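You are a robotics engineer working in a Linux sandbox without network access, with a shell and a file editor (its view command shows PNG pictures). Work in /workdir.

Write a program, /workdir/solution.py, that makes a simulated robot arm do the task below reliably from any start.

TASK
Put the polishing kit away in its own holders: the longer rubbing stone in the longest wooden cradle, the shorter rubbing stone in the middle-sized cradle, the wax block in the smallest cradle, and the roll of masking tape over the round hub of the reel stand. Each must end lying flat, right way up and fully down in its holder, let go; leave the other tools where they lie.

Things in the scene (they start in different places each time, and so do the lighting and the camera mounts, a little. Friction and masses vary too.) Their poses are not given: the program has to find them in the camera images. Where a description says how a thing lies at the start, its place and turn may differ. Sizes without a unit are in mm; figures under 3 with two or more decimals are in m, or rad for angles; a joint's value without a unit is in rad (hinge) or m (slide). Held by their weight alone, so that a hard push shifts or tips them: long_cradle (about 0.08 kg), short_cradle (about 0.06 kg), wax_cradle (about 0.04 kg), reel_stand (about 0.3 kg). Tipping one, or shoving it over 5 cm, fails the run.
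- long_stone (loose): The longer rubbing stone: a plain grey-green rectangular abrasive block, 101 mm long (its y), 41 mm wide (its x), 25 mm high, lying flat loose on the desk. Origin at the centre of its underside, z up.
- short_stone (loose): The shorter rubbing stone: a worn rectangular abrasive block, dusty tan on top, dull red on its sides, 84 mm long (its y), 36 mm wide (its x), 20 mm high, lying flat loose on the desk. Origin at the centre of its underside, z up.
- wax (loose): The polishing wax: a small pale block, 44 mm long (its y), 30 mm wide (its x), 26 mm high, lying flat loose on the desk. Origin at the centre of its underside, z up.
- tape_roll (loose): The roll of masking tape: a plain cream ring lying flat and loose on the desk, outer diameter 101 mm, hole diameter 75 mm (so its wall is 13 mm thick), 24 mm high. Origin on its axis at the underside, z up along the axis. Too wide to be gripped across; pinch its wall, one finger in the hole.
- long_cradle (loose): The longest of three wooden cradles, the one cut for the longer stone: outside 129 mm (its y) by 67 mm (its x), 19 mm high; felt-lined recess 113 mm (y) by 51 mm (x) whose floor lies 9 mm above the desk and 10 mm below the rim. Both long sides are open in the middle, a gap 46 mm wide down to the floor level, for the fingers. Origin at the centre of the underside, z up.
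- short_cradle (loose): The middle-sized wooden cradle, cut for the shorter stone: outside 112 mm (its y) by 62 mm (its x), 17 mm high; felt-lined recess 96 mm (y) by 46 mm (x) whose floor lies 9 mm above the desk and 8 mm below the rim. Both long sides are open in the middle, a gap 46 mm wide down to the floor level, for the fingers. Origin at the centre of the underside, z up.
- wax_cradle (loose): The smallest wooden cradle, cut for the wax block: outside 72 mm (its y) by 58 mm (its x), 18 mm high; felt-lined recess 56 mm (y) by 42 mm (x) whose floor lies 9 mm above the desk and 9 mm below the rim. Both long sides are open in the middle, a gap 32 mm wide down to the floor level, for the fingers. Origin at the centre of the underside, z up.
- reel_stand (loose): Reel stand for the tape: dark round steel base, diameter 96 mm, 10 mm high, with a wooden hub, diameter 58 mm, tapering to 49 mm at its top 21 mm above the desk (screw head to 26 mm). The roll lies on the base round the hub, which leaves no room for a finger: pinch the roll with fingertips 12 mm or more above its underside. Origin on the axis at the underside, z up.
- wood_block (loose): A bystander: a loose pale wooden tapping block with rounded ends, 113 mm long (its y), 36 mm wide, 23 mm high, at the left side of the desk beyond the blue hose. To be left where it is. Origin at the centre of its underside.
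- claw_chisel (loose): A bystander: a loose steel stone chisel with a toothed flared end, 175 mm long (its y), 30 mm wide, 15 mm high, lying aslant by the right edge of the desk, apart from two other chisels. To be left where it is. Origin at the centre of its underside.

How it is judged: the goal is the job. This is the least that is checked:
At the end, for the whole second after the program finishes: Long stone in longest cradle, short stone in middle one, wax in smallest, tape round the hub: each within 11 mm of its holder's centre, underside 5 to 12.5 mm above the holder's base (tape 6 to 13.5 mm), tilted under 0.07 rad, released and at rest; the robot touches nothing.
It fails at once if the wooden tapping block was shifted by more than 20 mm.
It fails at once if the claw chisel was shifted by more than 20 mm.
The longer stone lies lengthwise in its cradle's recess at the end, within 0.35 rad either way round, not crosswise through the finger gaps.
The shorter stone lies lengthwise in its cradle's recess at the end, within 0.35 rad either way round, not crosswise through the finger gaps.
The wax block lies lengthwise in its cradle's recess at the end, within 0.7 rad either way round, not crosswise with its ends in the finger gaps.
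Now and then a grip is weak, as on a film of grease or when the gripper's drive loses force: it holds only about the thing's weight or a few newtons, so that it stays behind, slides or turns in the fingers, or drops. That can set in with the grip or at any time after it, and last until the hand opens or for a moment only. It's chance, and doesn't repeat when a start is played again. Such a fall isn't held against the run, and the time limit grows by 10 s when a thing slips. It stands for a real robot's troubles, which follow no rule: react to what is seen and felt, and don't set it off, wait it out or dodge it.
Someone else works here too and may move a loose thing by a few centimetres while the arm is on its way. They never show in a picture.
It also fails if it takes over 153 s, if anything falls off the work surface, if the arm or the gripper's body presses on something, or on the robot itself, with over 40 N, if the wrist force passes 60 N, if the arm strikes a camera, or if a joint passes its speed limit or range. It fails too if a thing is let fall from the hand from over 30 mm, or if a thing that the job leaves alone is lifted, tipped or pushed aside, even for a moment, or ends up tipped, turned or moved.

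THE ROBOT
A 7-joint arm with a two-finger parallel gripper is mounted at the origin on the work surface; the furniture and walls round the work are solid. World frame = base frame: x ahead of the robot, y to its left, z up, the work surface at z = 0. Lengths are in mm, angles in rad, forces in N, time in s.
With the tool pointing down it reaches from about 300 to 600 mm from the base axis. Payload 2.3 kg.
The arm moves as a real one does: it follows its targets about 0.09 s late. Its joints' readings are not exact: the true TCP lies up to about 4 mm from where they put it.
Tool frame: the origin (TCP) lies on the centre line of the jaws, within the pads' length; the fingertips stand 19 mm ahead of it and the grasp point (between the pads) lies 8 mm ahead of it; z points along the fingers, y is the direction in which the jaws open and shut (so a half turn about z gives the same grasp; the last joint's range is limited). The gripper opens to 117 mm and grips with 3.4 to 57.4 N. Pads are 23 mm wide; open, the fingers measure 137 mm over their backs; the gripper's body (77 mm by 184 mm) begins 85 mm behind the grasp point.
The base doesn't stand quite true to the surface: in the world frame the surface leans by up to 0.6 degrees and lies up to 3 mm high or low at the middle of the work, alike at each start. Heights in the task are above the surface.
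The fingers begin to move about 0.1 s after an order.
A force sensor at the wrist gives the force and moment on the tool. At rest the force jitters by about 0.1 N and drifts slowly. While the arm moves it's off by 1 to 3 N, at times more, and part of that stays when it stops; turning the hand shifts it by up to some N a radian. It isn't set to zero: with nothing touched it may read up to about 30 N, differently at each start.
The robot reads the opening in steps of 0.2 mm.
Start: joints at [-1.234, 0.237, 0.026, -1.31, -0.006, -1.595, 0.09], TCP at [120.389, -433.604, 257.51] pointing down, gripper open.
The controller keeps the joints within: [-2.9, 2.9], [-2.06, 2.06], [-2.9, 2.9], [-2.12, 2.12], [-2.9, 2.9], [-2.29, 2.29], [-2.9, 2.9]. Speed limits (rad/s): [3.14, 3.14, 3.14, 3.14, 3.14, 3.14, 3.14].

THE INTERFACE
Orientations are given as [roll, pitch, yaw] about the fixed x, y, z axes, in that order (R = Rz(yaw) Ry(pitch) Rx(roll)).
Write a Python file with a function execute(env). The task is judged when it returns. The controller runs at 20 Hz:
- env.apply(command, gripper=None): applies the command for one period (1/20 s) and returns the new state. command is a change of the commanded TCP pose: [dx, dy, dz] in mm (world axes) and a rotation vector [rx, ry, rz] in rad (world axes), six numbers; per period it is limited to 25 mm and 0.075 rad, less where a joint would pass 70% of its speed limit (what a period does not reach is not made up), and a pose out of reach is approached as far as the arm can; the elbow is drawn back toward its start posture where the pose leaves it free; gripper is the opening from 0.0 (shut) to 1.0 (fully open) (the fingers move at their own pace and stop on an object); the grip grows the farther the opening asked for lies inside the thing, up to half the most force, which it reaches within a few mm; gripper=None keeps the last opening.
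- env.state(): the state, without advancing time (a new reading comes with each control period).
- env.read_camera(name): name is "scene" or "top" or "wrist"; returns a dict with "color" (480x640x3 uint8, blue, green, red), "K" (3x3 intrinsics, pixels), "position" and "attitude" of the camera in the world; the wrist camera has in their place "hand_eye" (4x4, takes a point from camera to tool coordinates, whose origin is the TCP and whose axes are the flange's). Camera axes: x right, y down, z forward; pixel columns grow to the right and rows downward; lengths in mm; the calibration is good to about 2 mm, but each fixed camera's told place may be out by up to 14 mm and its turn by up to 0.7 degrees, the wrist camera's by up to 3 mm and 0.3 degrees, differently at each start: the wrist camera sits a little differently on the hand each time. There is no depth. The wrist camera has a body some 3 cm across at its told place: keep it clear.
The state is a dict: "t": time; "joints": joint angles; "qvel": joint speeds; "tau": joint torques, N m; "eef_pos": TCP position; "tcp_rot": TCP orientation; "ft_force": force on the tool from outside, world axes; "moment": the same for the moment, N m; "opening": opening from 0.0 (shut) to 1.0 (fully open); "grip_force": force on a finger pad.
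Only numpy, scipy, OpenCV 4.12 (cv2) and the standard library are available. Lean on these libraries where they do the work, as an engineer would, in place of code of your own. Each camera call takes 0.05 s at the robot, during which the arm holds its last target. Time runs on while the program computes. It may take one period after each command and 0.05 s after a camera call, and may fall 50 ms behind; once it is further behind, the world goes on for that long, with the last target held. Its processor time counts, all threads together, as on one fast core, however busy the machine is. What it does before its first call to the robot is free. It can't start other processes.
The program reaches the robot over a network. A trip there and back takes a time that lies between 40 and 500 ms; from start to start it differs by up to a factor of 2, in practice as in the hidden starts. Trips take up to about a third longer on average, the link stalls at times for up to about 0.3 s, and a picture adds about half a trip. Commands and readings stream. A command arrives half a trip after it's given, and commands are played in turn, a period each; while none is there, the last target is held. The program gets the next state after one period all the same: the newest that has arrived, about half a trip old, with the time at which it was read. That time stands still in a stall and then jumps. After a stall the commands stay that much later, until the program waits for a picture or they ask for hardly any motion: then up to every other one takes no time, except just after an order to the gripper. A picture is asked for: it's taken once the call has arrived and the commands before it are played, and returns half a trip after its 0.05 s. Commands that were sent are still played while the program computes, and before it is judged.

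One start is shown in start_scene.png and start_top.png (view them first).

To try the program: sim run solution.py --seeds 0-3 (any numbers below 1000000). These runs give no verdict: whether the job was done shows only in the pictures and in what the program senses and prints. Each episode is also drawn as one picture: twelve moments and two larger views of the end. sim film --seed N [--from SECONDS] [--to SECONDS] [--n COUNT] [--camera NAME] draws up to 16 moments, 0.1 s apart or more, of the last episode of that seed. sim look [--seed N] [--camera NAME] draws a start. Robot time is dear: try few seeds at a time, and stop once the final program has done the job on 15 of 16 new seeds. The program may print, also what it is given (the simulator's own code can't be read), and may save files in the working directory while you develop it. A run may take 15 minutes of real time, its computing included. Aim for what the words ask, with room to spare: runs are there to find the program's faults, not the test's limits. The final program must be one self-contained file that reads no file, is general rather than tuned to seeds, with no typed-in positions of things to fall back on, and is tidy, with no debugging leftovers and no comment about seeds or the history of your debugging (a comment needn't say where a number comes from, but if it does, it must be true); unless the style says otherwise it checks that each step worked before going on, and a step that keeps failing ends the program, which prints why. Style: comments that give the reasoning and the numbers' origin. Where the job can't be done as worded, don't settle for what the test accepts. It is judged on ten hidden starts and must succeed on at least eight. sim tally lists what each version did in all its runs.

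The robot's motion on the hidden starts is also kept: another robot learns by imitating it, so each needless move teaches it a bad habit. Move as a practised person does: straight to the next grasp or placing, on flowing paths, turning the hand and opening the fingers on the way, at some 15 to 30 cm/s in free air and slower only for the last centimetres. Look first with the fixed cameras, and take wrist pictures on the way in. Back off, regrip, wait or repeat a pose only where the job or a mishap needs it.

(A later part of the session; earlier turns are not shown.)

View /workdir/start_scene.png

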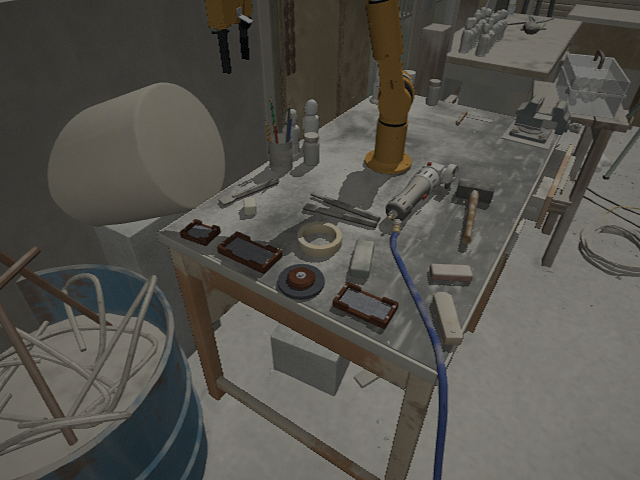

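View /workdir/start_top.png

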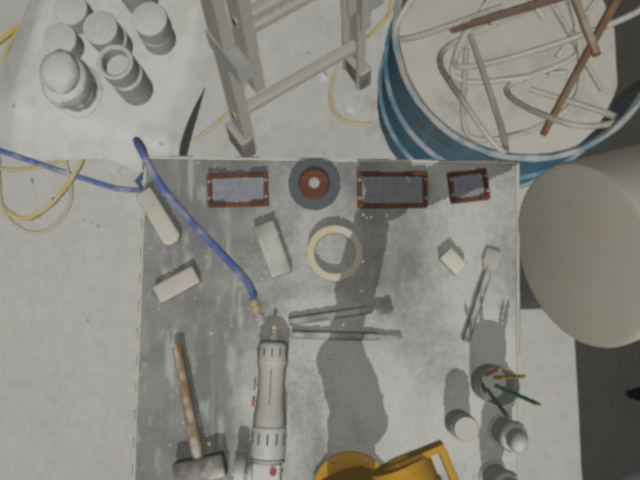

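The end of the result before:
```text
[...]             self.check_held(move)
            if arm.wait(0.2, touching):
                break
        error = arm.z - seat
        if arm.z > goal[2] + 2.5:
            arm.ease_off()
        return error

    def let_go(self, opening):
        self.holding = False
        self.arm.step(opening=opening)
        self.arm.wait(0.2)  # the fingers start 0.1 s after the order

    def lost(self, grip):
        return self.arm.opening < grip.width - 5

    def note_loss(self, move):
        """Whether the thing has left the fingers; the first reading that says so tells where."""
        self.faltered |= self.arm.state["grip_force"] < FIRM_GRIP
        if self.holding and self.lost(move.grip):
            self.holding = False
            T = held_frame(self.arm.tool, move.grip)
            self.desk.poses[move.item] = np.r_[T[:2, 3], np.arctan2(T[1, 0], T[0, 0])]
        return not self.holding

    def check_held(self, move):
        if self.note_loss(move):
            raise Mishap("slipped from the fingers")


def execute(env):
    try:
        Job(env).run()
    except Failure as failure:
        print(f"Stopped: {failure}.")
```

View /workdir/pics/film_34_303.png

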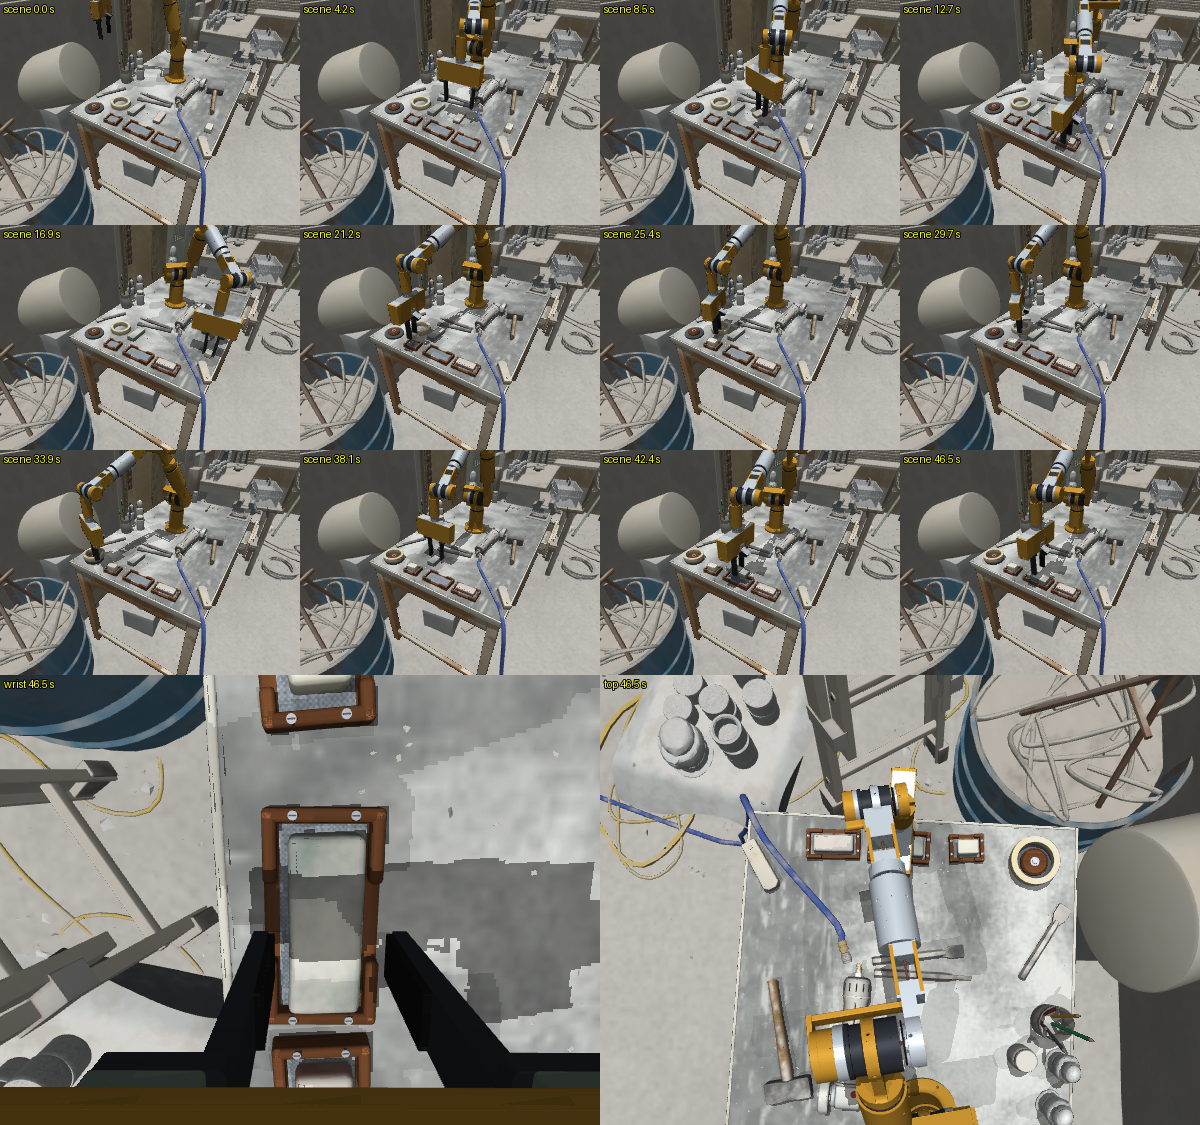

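```bash
cd /workdir && sim run solution.py --seeds 304-307 2>&1 | tail -60
cat > ends.py <<'E'
import sys,glob,cv2,numpy as np,os
rows=[]
for s in sys.argv[1:]:
    f=max(glob.glob(f'pics/film_*_{s}.png'),key=os.path.getmtime)
    im=cv2.imread(f); r=im[675:].copy()
    side=np.vstack([im[:225,:300],im[450:675,900:]])
    r=np.hstack([r,side]); cv2.putText(r,s,(200,40),0,1.2,(0,0,255),3); rows.append(r)
cv2.imwrite('a.png',np.vstack(rows))
E
python3 ends.py 300 301 302
```

View /workdir/a.png

```text
seed 304: ran (39.72 s, 1.32 s of it while the program computed)
  peaks (forces smoothed over 0.04 s; joint_speed as a share of its limit): {'wrist_N': 5.14, 'joint_speed': 0.54}
  printed:
    12.4 s, long stone: seated in the long cradle
    21.3 s, tape: seated in the reel stand
    29.6 s, wax: seated in the wax cradle
    37.6 s, short stone: seated in the middle cradle
seed 305: ran (40.94 s, 1.19 s of it while the program computed)
  peaks (forces smoothed over 0.04 s; joint_speed as a share of its limit): {'wrist_N': 5.57, 'joint_speed': 0.52}; upsets: ['long_stone was moved 32 mm at 2.9 s']
  printed:
    10.8 s, tape: seated in the reel stand
    19.7 s, long stone: seated in the long cradle
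    29.7 s, wax: seated in the wax cradle
    38.7 s, short stone: seated in the middle cradle
seed 306: ran (42.48 s, 1.52 s of it while the program computed)
  peaks (forces smoothed over 0.04 s; joint_speed as a share of its limit): {'wrist_N': 9.97, 'joint_speed': 0.37}; upsets: ['long_stone was moved 31 mm at 18.7 s']
  printed:
    11.5 s, wax: doubtful seat (-1 mm, 0.1 N m)
    13.0 s, wax: seated in the wax cradle
    21.6 s, tape: seated in the reel stand
    30.0 s, short stone: seated in the middle cradle
    40.3 s, long stone: seated in the long cradle
seed 307: ran (46.98 s, 1.5 s of it while the program computed)
  peaks (forces smoothed over 0.04 s; joint_speed as a share of its limit): {'wrist_N': 5.4, 'joint_speed': 0.4}
  printed:
    11.9 s, tape: seated in the reel stand
    17.7 s, long stone: slipped from the fingers
    26.7 s, long stone: seated in the long cradle
    36.4 s, short stone: seated in the middle cradle
    44.8 s, wax: seated in the wax cradle
seed 304 drawn, picture: /workdir/pics/film_38_304.png
seed 305 drawn, picture: /workdir/pics/film_38_305.png
seed 306 drawn, picture: /workdir/pics/film_38_306.png
seed 307 drawn, picture: /workdir/pics/film_38_307.png
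4 run
```

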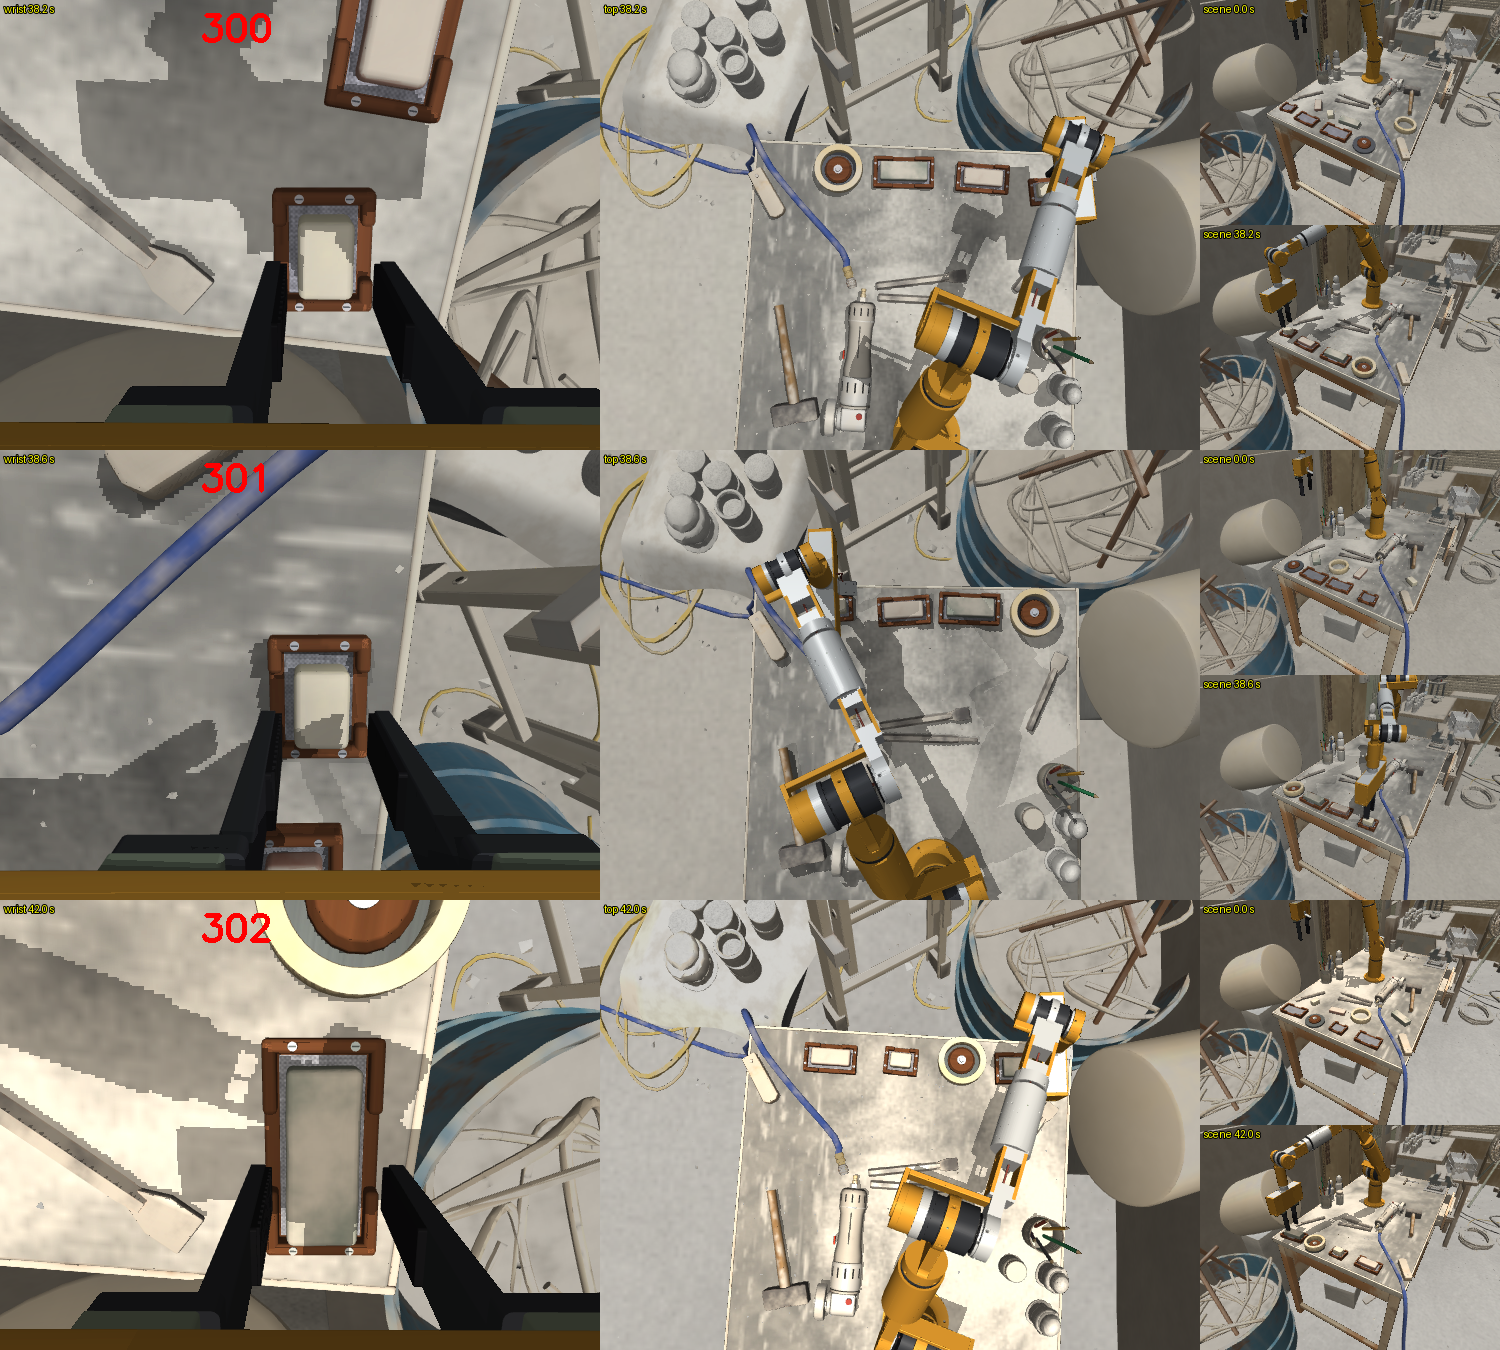

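```bash
cd /workdir && python3 ends.py 304 305 306 307 && sim film --seed 307 --from 16 --to 22 --n 12 --camera wrist
```

View /workdir/a.png

```text
picture: /workdir/pics/part_0_307.png
```

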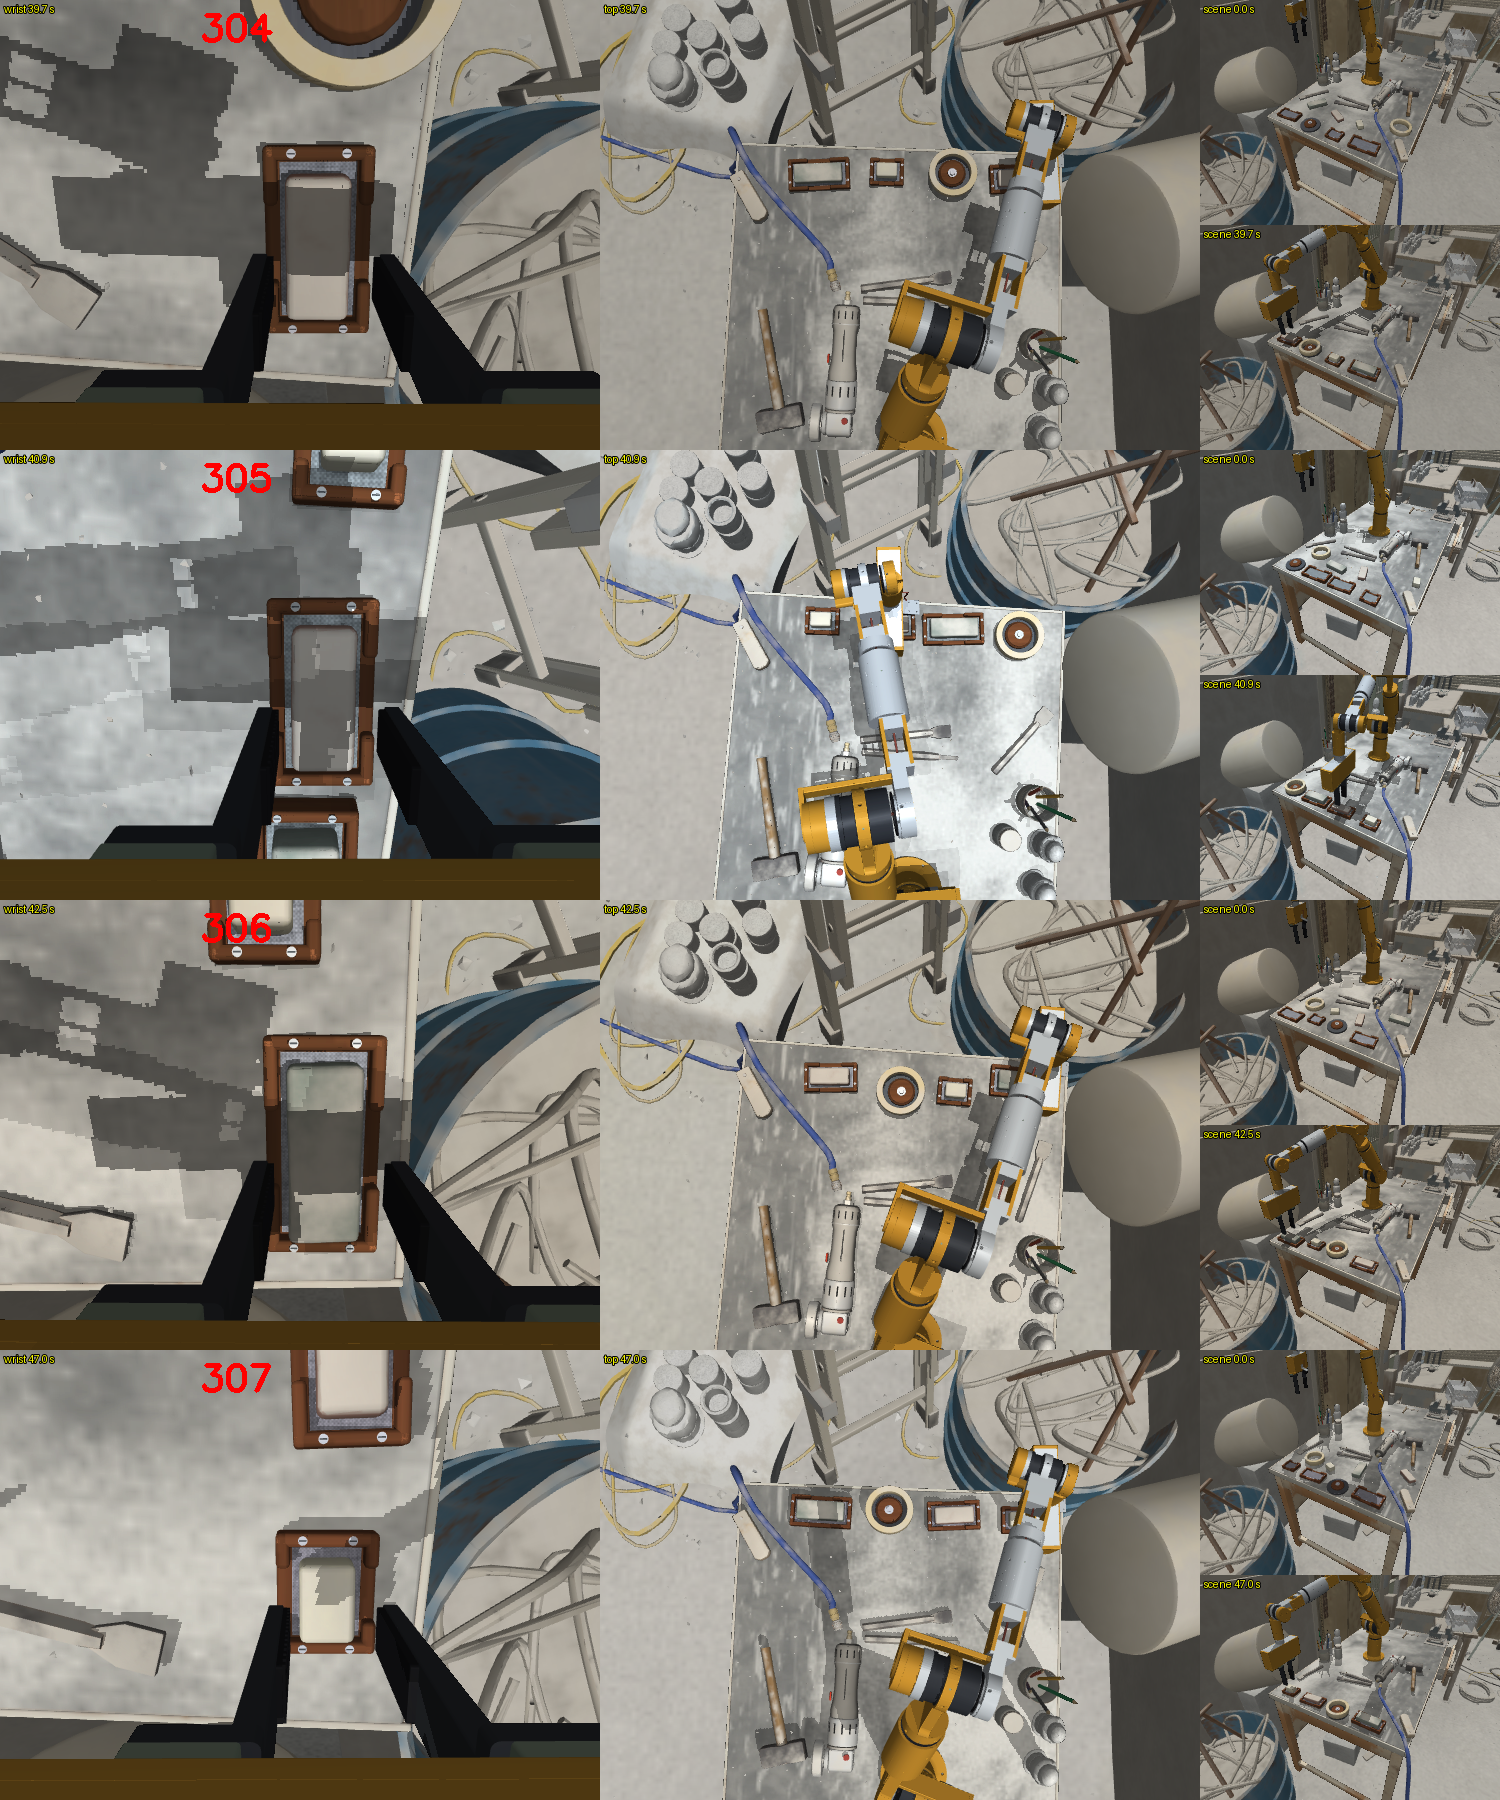

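View /workdir/pics/part_0_307.png

```bash
cd /workdir && sim run solution.py --seeds 308-311 2>&1 | tail -60; python3 ends.py 308 309 310 311
```

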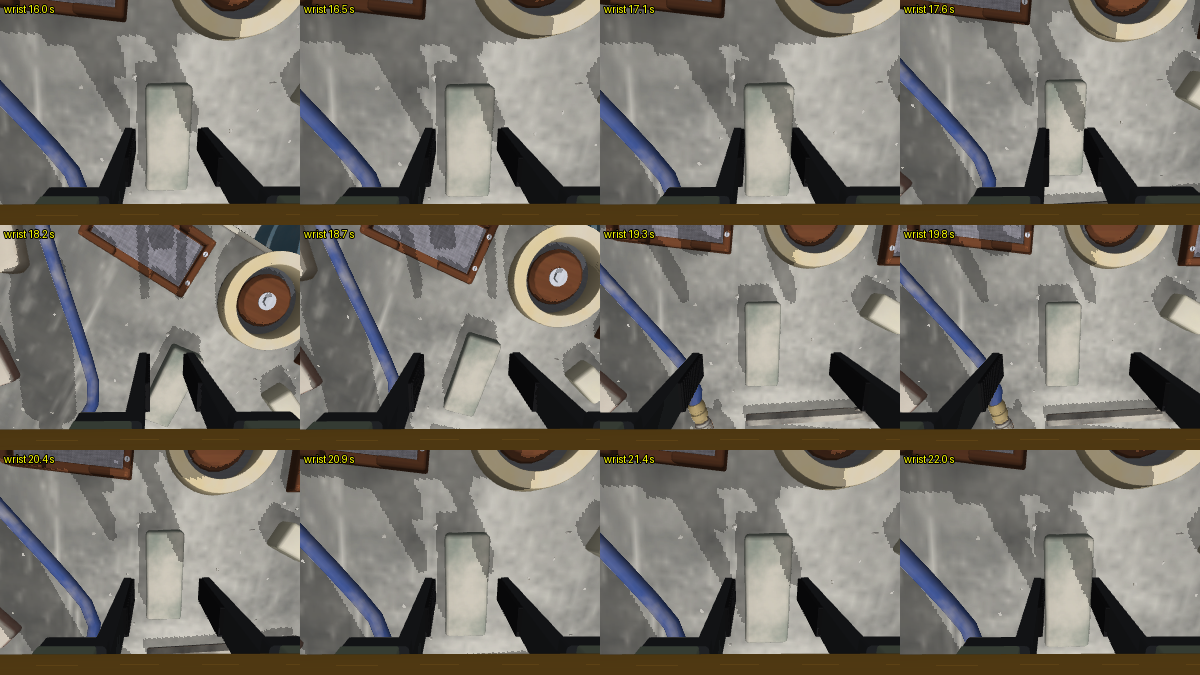

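```text
seed 308: ran (37.8 s, 1.23 s of it while the program computed)
  peaks (forces smoothed over 0.04 s; joint_speed as a share of its limit): {'wrist_N': 5.5, 'joint_speed': 0.47}; upsets: ['long_stone was moved 21 mm at 19.3 s']
  printed:
    10.7 s, tape: seated in the reel stand
    18.2 s, wax: seated in the wax cradle
    26.4 s, short stone: seated in the middle cradle
    35.7 s, long stone: seated in the long cradle
seed 309: ran (44.07 s, 1.43 s of it while the program computed)
  peaks (forces smoothed over 0.04 s; joint_speed as a share of its limit): {'wrist_N': 20.57, 'joint_speed': 0.55}
  printed:
    11.1 s, short stone: seated in the middle cradle
    20.3 s, long stone: seated in the long cradle
    23.4 s, tape: a finger landed on something
    32.5 s, tape: seated in the reel stand
    41.9 s, wax: seated in the wax cradle
seed 310: ran (43.89 s, 1.16 s of it while the program computed)
  peaks (forces smoothed over 0.04 s; joint_speed as a share of its limit): {'wrist_N': 5.06, 'joint_speed': 0.45}
  printed:
    11.2 s, tape: seated in the reel stand
    19.9 s, short stone: seated in the middle cradle
    28.4 s, wax: seated in the wax cradle
    33.4 s, long stone: slipped from the fingers
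    41.8 s, long stone: seated in the long cradle
seed 311: ran (43.3 s, 1.18 s of it while the program computed)
  peaks (forces smoothed over 0.04 s; joint_speed as a share of its limit): {'wrist_N': 8.29, 'joint_speed': 0.46}
  printed:
    11.9 s, wax: seated in the wax cradle
    22.3 s, short stone: seated in the middle cradle
    32.0 s, tape: seated in the reel stand
    41.1 s, long stone: seated in the long cradle
seed 308 drawn, picture: /workdir/pics/film_42_308.png
seed 309 drawn, picture: /workdir/pics/film_42_309.png
seed 310 drawn, picture: /workdir/pics/film_42_310.png
seed 311 drawn, picture: /workdir/pics/film_42_311.png
4 run
```

```bash
cd /workdir && sim film --seed 309 --from 21.4 --to 27.4 --n 16 --camera wrist
```

View /workdir/a.png

```text
picture: /workdir/pics/part_1_309.png
```

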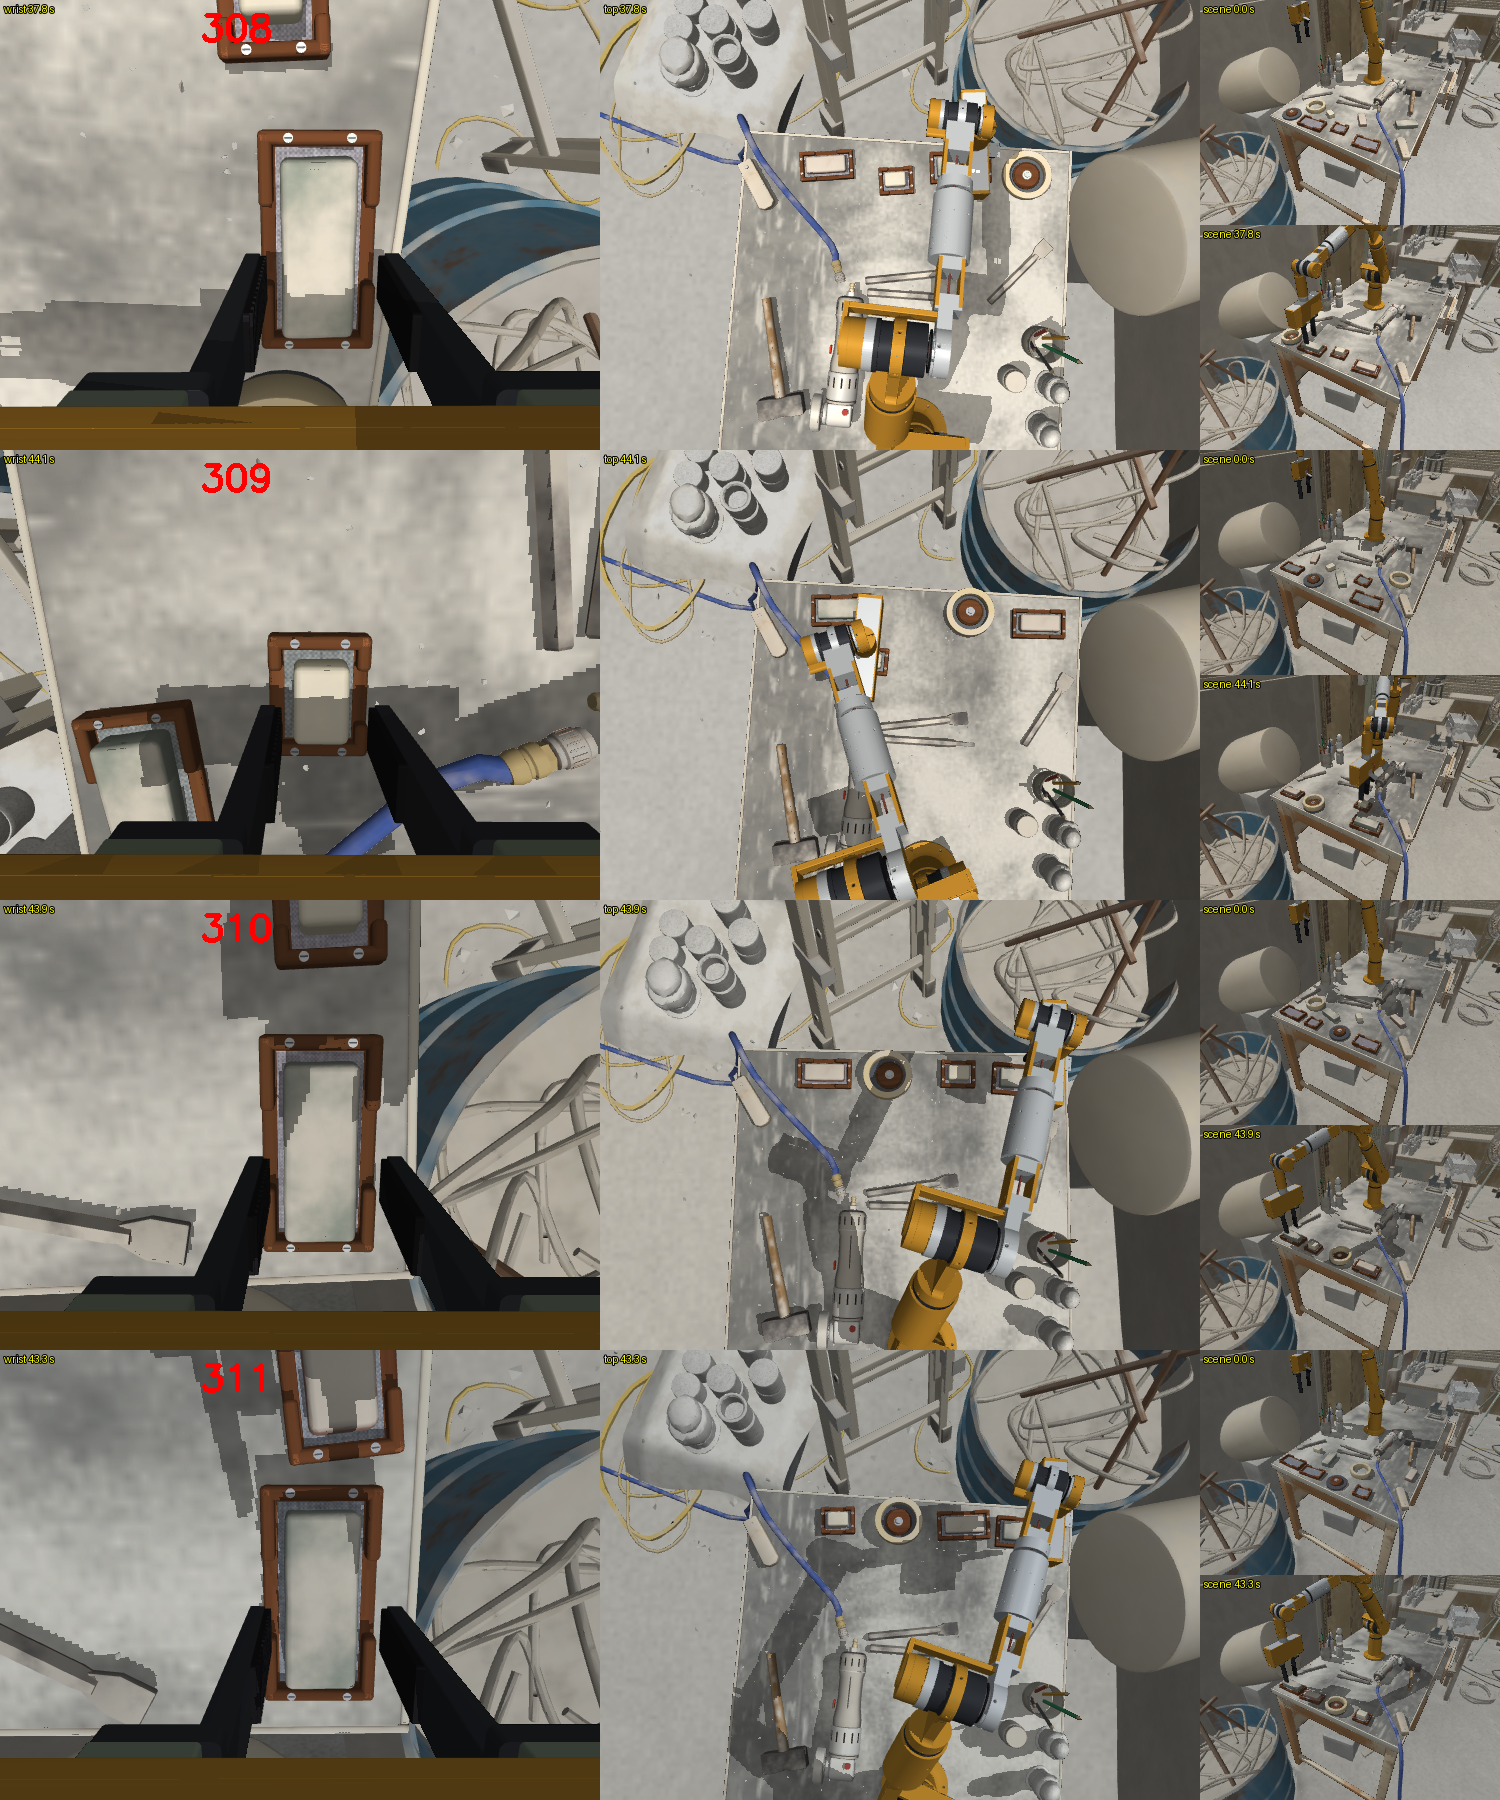

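View /workdir/pics/part_1_309.png

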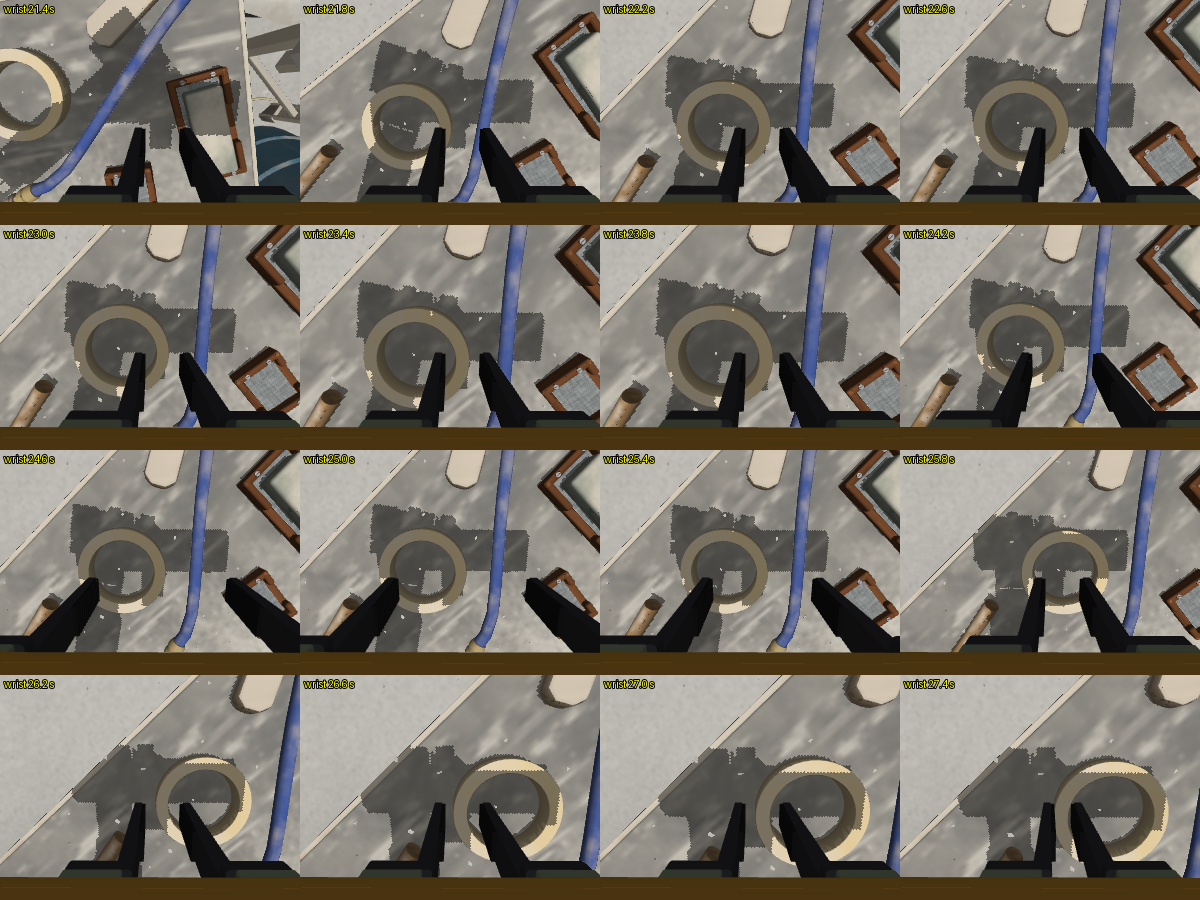

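```bash
cd /workdir && sim film --seed 309 --from 23.1 --to 23.7 --n 4 --camera wrist; sim film --seed 309 --from 23.4 --to 23.5 --n 1 --camera scene; sim film --seed 309 --from 23.4 --to 23.5 --n 1 --camera top; python3 -c "
import cv2,glob
for f in sorted(glob.glob('pics/part_*_309.png')): print(f,cv2.imread(f).shape)"; cat devwrap.py; cat log.py; cat show.py
```

```text
picture: /workdir/pics/part_2_309.png
picture: /workdir/pics/part_3_309.png
picture: /workdir/pics/part_4_309.png
pics/part_1_309.png (900, 1200, 3)
pics/part_2_309.png (900, 1200, 3)
pics/part_3_309.png (450, 1200, 3)
pics/part_4_309.png (450, 1200, 3)

import pickle, os
_execute = execute
class _Env:
    def __init__(s, env): s.env=env; s.pics=[]; s.log=[]
    def state(s): return s.env.state()
    def apply(s, c, g=None):
        st=s.env.apply(c,g); s.log.append((np.array(c),g,st)); return st
    def read_camera(s, n):
        c=s.env.read_camera(n); s.pics.append(dict(c,name=n,state=s.env.state(),k=len(s.log))); return c
def execute(env):
    np.set_printoptions(precision=2,suppress=True,linewidth=200,legacy='1.25')
    e=_Env(env)
    try: _execute(e)
    finally:
        for _ in range(6): e.apply(np.zeros(6))
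        e.read_camera('wrist'); e.read_camera('scene'); e.read_camera('top')
        n='data/r%d_%d.pkl'%(len(os.listdir('data')),int(e.pics[0]['position'][0]*100))
        pickle.dump((e.pics,e.log),open(n,'wb')); print(n)
import sys,pickle,numpy as np,glob
np.set_printoptions(precision=1,suppress=True,linewidth=200)
P,L=pickle.load(open(glob.glob('data/r%s_*'%sys.argv[1])[0],'rb'))
p=np.array([120.389,-433.604,257.51])
for k,(c,g,s) in enumerate(L):
    p=p+c[:3]
    if float(sys.argv[2])<s['t']<float(sys.argv[3]): print('%.2f'%s['t'],p,s['eef_pos'],s['ft_force'],'%.1f %.1f'%(s['opening']*117,s['grip_force']),'' if g is None else round(g*117),'PIC' if any(q['k']==k+1 for q in P) else '')
import sys,pickle,cv2,numpy as np,glob
P,L=pickle.load(open(glob.glob('data/r%s_*'%sys.argv[1])[0],'rb'))
ims=[]
for c in P:
    if c['name']=='wrist':
        i=c['color'].copy();cv2.putText(i,'%.1f'%c['state']['t'],(10,470),0,1,(255,255,255),2);ims.append(i)
if len(sys.argv)>2: ims=ims[int(sys.argv[2]):int(sys.argv[3])]
ims+=[0*ims[0]]*(-len(ims)%3)
cv2.imwrite('a.png',np.vstack([np.hstack(ims[i:i+3]) for i in range(0,len(ims),3)]))
```

View /workdir/pics/part_2_309.png

```bash
cd /workdir && python3 -c "
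import cv2,numpy as np
a=cv2.imread('pics/part_3_309.png')[:, :600];b=cv2.imread('pics/part_4_309.png')[:,:600]
cv2.imwrite('b.png',np.hstack([cv2.resize(a[130:330,290:490],None,fx=4,fy=4,interpolation=cv2.INTER_CUBIC),cv2.resize(b[130:330,110:310],None,fx=4,fy=4,interpolation=cv2.INTER_CUBIC)]))"
```

View /workdir/b.png

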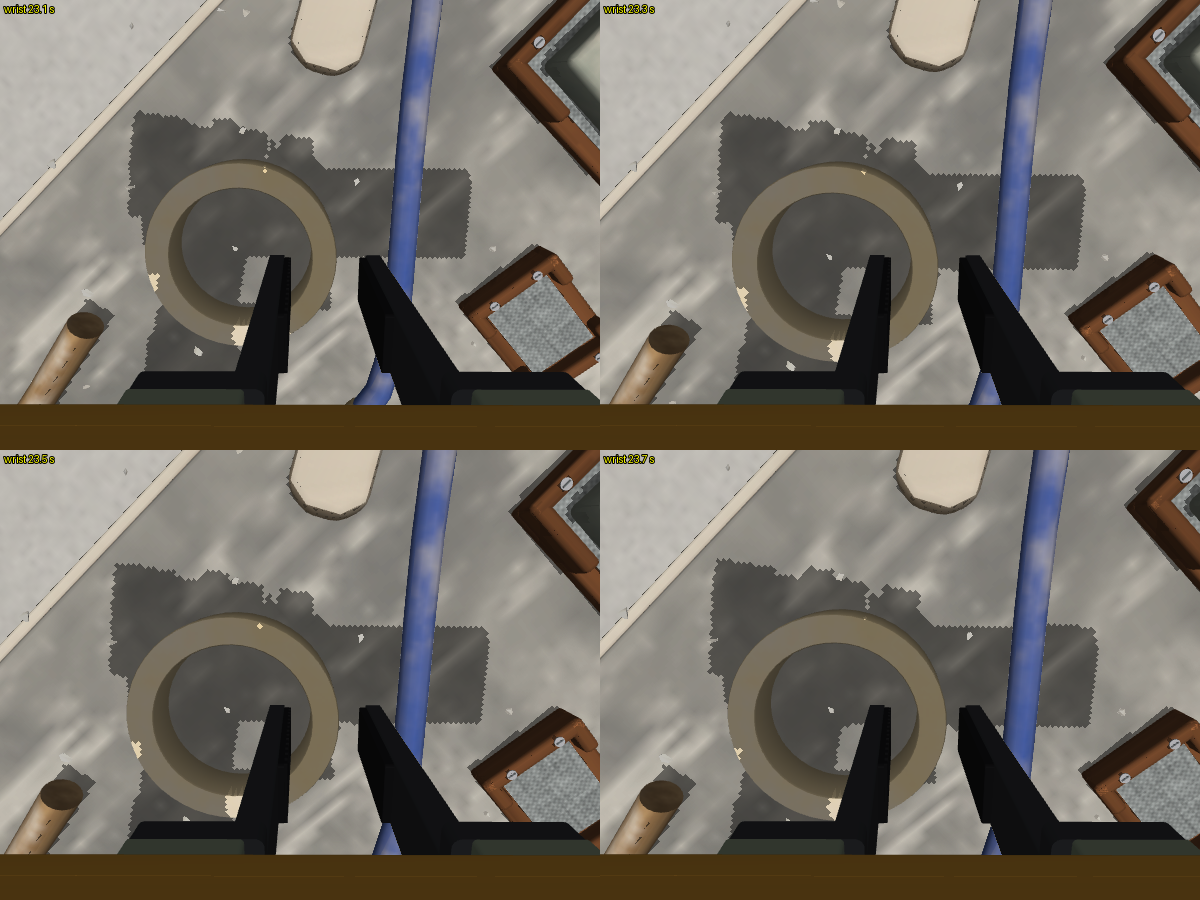

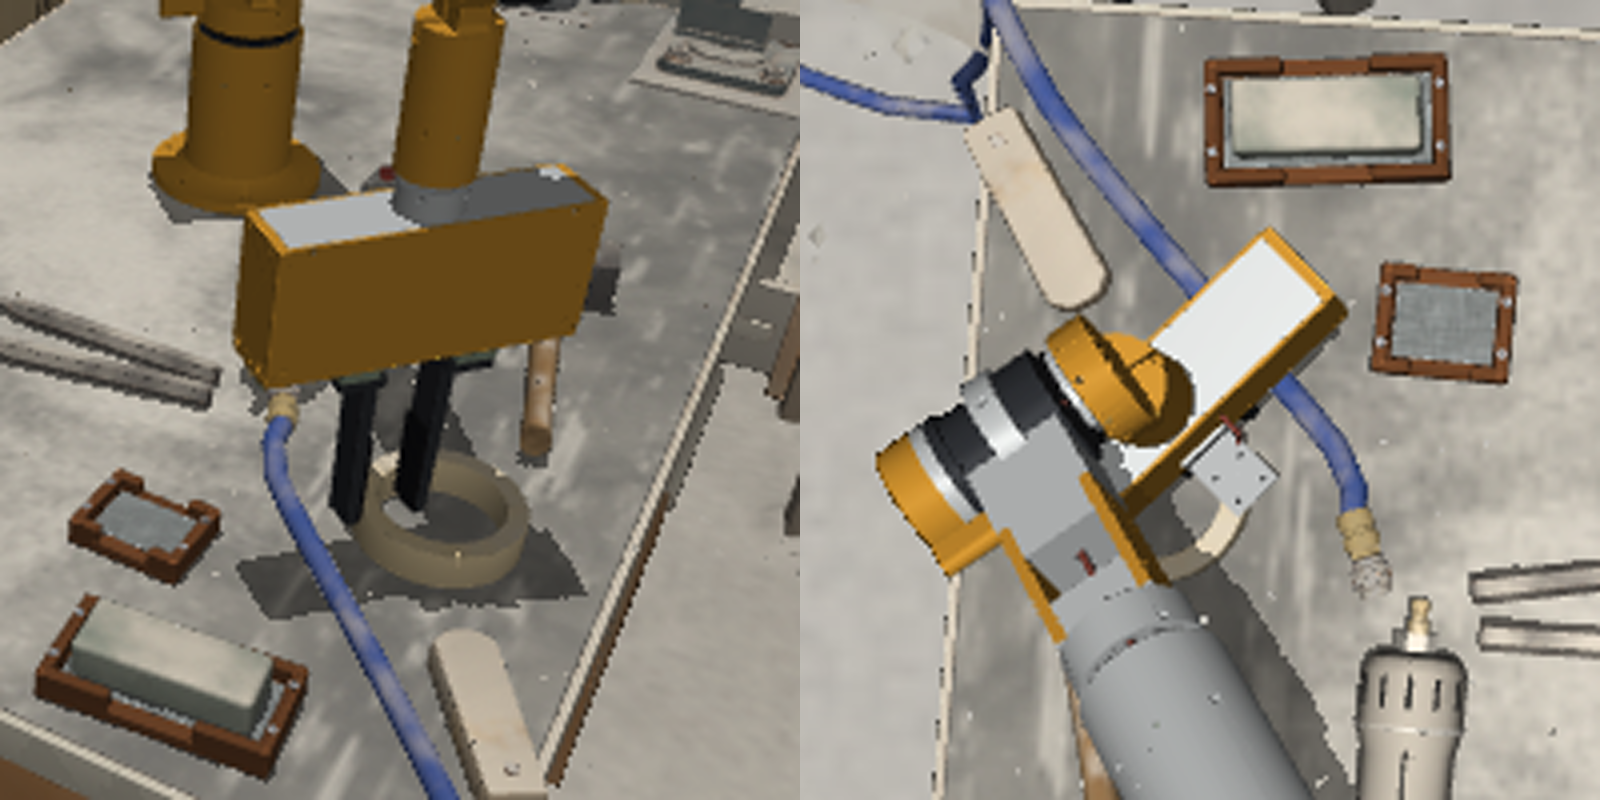

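```bash
cd /workdir && sim run dev.py --seeds 309 2>&1 | tail -60
```

```text
seed 309: ran (47.05 s, 1.52 s of it while the program computed)
  peaks (forces smoothed over 0.04 s; joint_speed as a share of its limit): {'wrist_N': 15.36, 'joint_speed': 0.53}
  printed:
       refresh middle cradle 0.96 [-29.72  12.19  -0.01]
       refresh short stone 0.97 [ 1.9  -1.19 -0.  ]
       refresh wax 0.94 [ 0.78 -1.39 -0.04]
       4.35 short stone 0.0 [0.97 0.53 0.41] [ 399.49 -182.44    0.35] [ 0.01  0.   -0.  ]
       6.67 grip [36.22 28.7  -0.15 47.77] [-0.38  0.01 -0.46]
       held [0.23 1.53 0.01 0.  ] [0.85 0.78 0.52 0.57 0.74] False
       9.20 middle cradle 0.0 [0.69 0.44 0.41] [ 525.49 -233.      1.56] [ 2.91 -2.28  0.  ]
       10.88 seat [-0.4   0.    3.03  0.82  0.05] [-0.1   0.12  0.6 ]
    11.1 s, short stone: seated in the middle cradle
       13.69 long stone 0.0 [0.86 0.41 0.34] [482.99  23.98   0.69] [ 0.66 -1.83  0.  ]
       refresh wax cradle 0.94 [ 1.4  -2.1  -0.01]
       16.00 grip [40.58 28.71 -0.68 18.69] [ 0.11 -0.23  0.05]
       held [ 0.66  3.9  -0.08  0.  ] [0.95 0.86 0.68 0.68 0.87] False
       18.49 long cradle 0.0 [0.7  0.47 0.4 ] [548.59 183.63   1.61] [ 1.85 -1.76 -0.  ]
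       20.20 seat [0.11 0.   3.3  0.85 0.1 ] [-0.03  0.03  1.11]
    20.4 s, long stone: seated in the long cradle
       22.61 tape 0.0 [0.91 0.27 0.19] [351.44 270.61   0.  ] [ 1.06 -0.42  0.  ]
       24.37 grip [16.5  26.46  0.49  9.4 ] [ 2.2  -3.08 -0.73]
       held [ 0.52  1.64 -0.06 -0.03] [0.89 0.78 0.46 0.75 0.8 ] False
       27.44 reel stand 0.0 [0.79 0.29 0.24] [546.07 -87.12  -0.  ] [-1.32  0.5  -0.  ]
       29.24 seat [-0.74  0.    3.21  0.36  0.06] [ 0.18 -0.31  0.26]
    29.5 s, tape: seated in the reel stand
       31.38 wax 0.0 [0.95 0.2  0.  ] [431.76 -64.39   2.74] [0.36 0.67 0.01]
       refresh reel stand 0.64 [-0.25  0.99 -0.  ]
       33.43 grip [30.34 28.7   1.11 51.26] [ 0.13  0.05 -0.02]
    34.4 s, wax: slipped from the fingers
       35.92 wax 0.0 [0.91 0.22 0.19] [423.47 -59.44   2.74] [-3.23  4.4   3.15]
       35.92 wax 9.0 [0.9  0.23 0.21] [426.21 -60.27   2.75] [-0.49  3.58  3.16]
       35.92 wax 20.0 [0.67 0.23 0.19] [429.43 -61.2    2.79] [2.74 2.65 3.2 ]
       37.94 grip [30.34 28.69  0.38 61.03] [ 0.01  0.45 -0.01]
       held [ 1.04  0.37 -0.01 -0.  ] [0.78 0.7  0.68 0.72 0.7 ] True
       40.73 wax cradle 0.0 [0.7  0.4  0.37] [440.55 120.46   1.49] [0.18 1.5  0.01]
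       42.24 seat [ 3.96  0.5  11.82  1.04  0.78] [-0.06  0.36  4.96]
    42.5 s, wax: doubtful seat (+4 mm, 1.1 N m)
       43.94 wax cradle 0.0 [0.83] [441.07 120.87   1.49] [ 0.52  0.42 -0.  ]
       43.94 wax 0.0 [0.97 0.32 0.24] [441.16 123.73   1.51] [0.61 3.27 0.02]
       43.94 wax 9.0 [0.98 0.31 0.17] [441.41 120.85   1.5 ] [0.85 0.39 0.  ]
       43.94 wax 20.0 [0.79 0.33 0.19] [441.66 117.52   1.49] [ 1.1  -2.94 -0.  ]
       refresh wax cradle 0.84 [0.   0.05 0.  ]
    43.9 s, wax: seated in the wax cradle
    data/r26_30945.pkl
seed 309 drawn, picture: /workdir/pics/film_43_309.png
1 run
```

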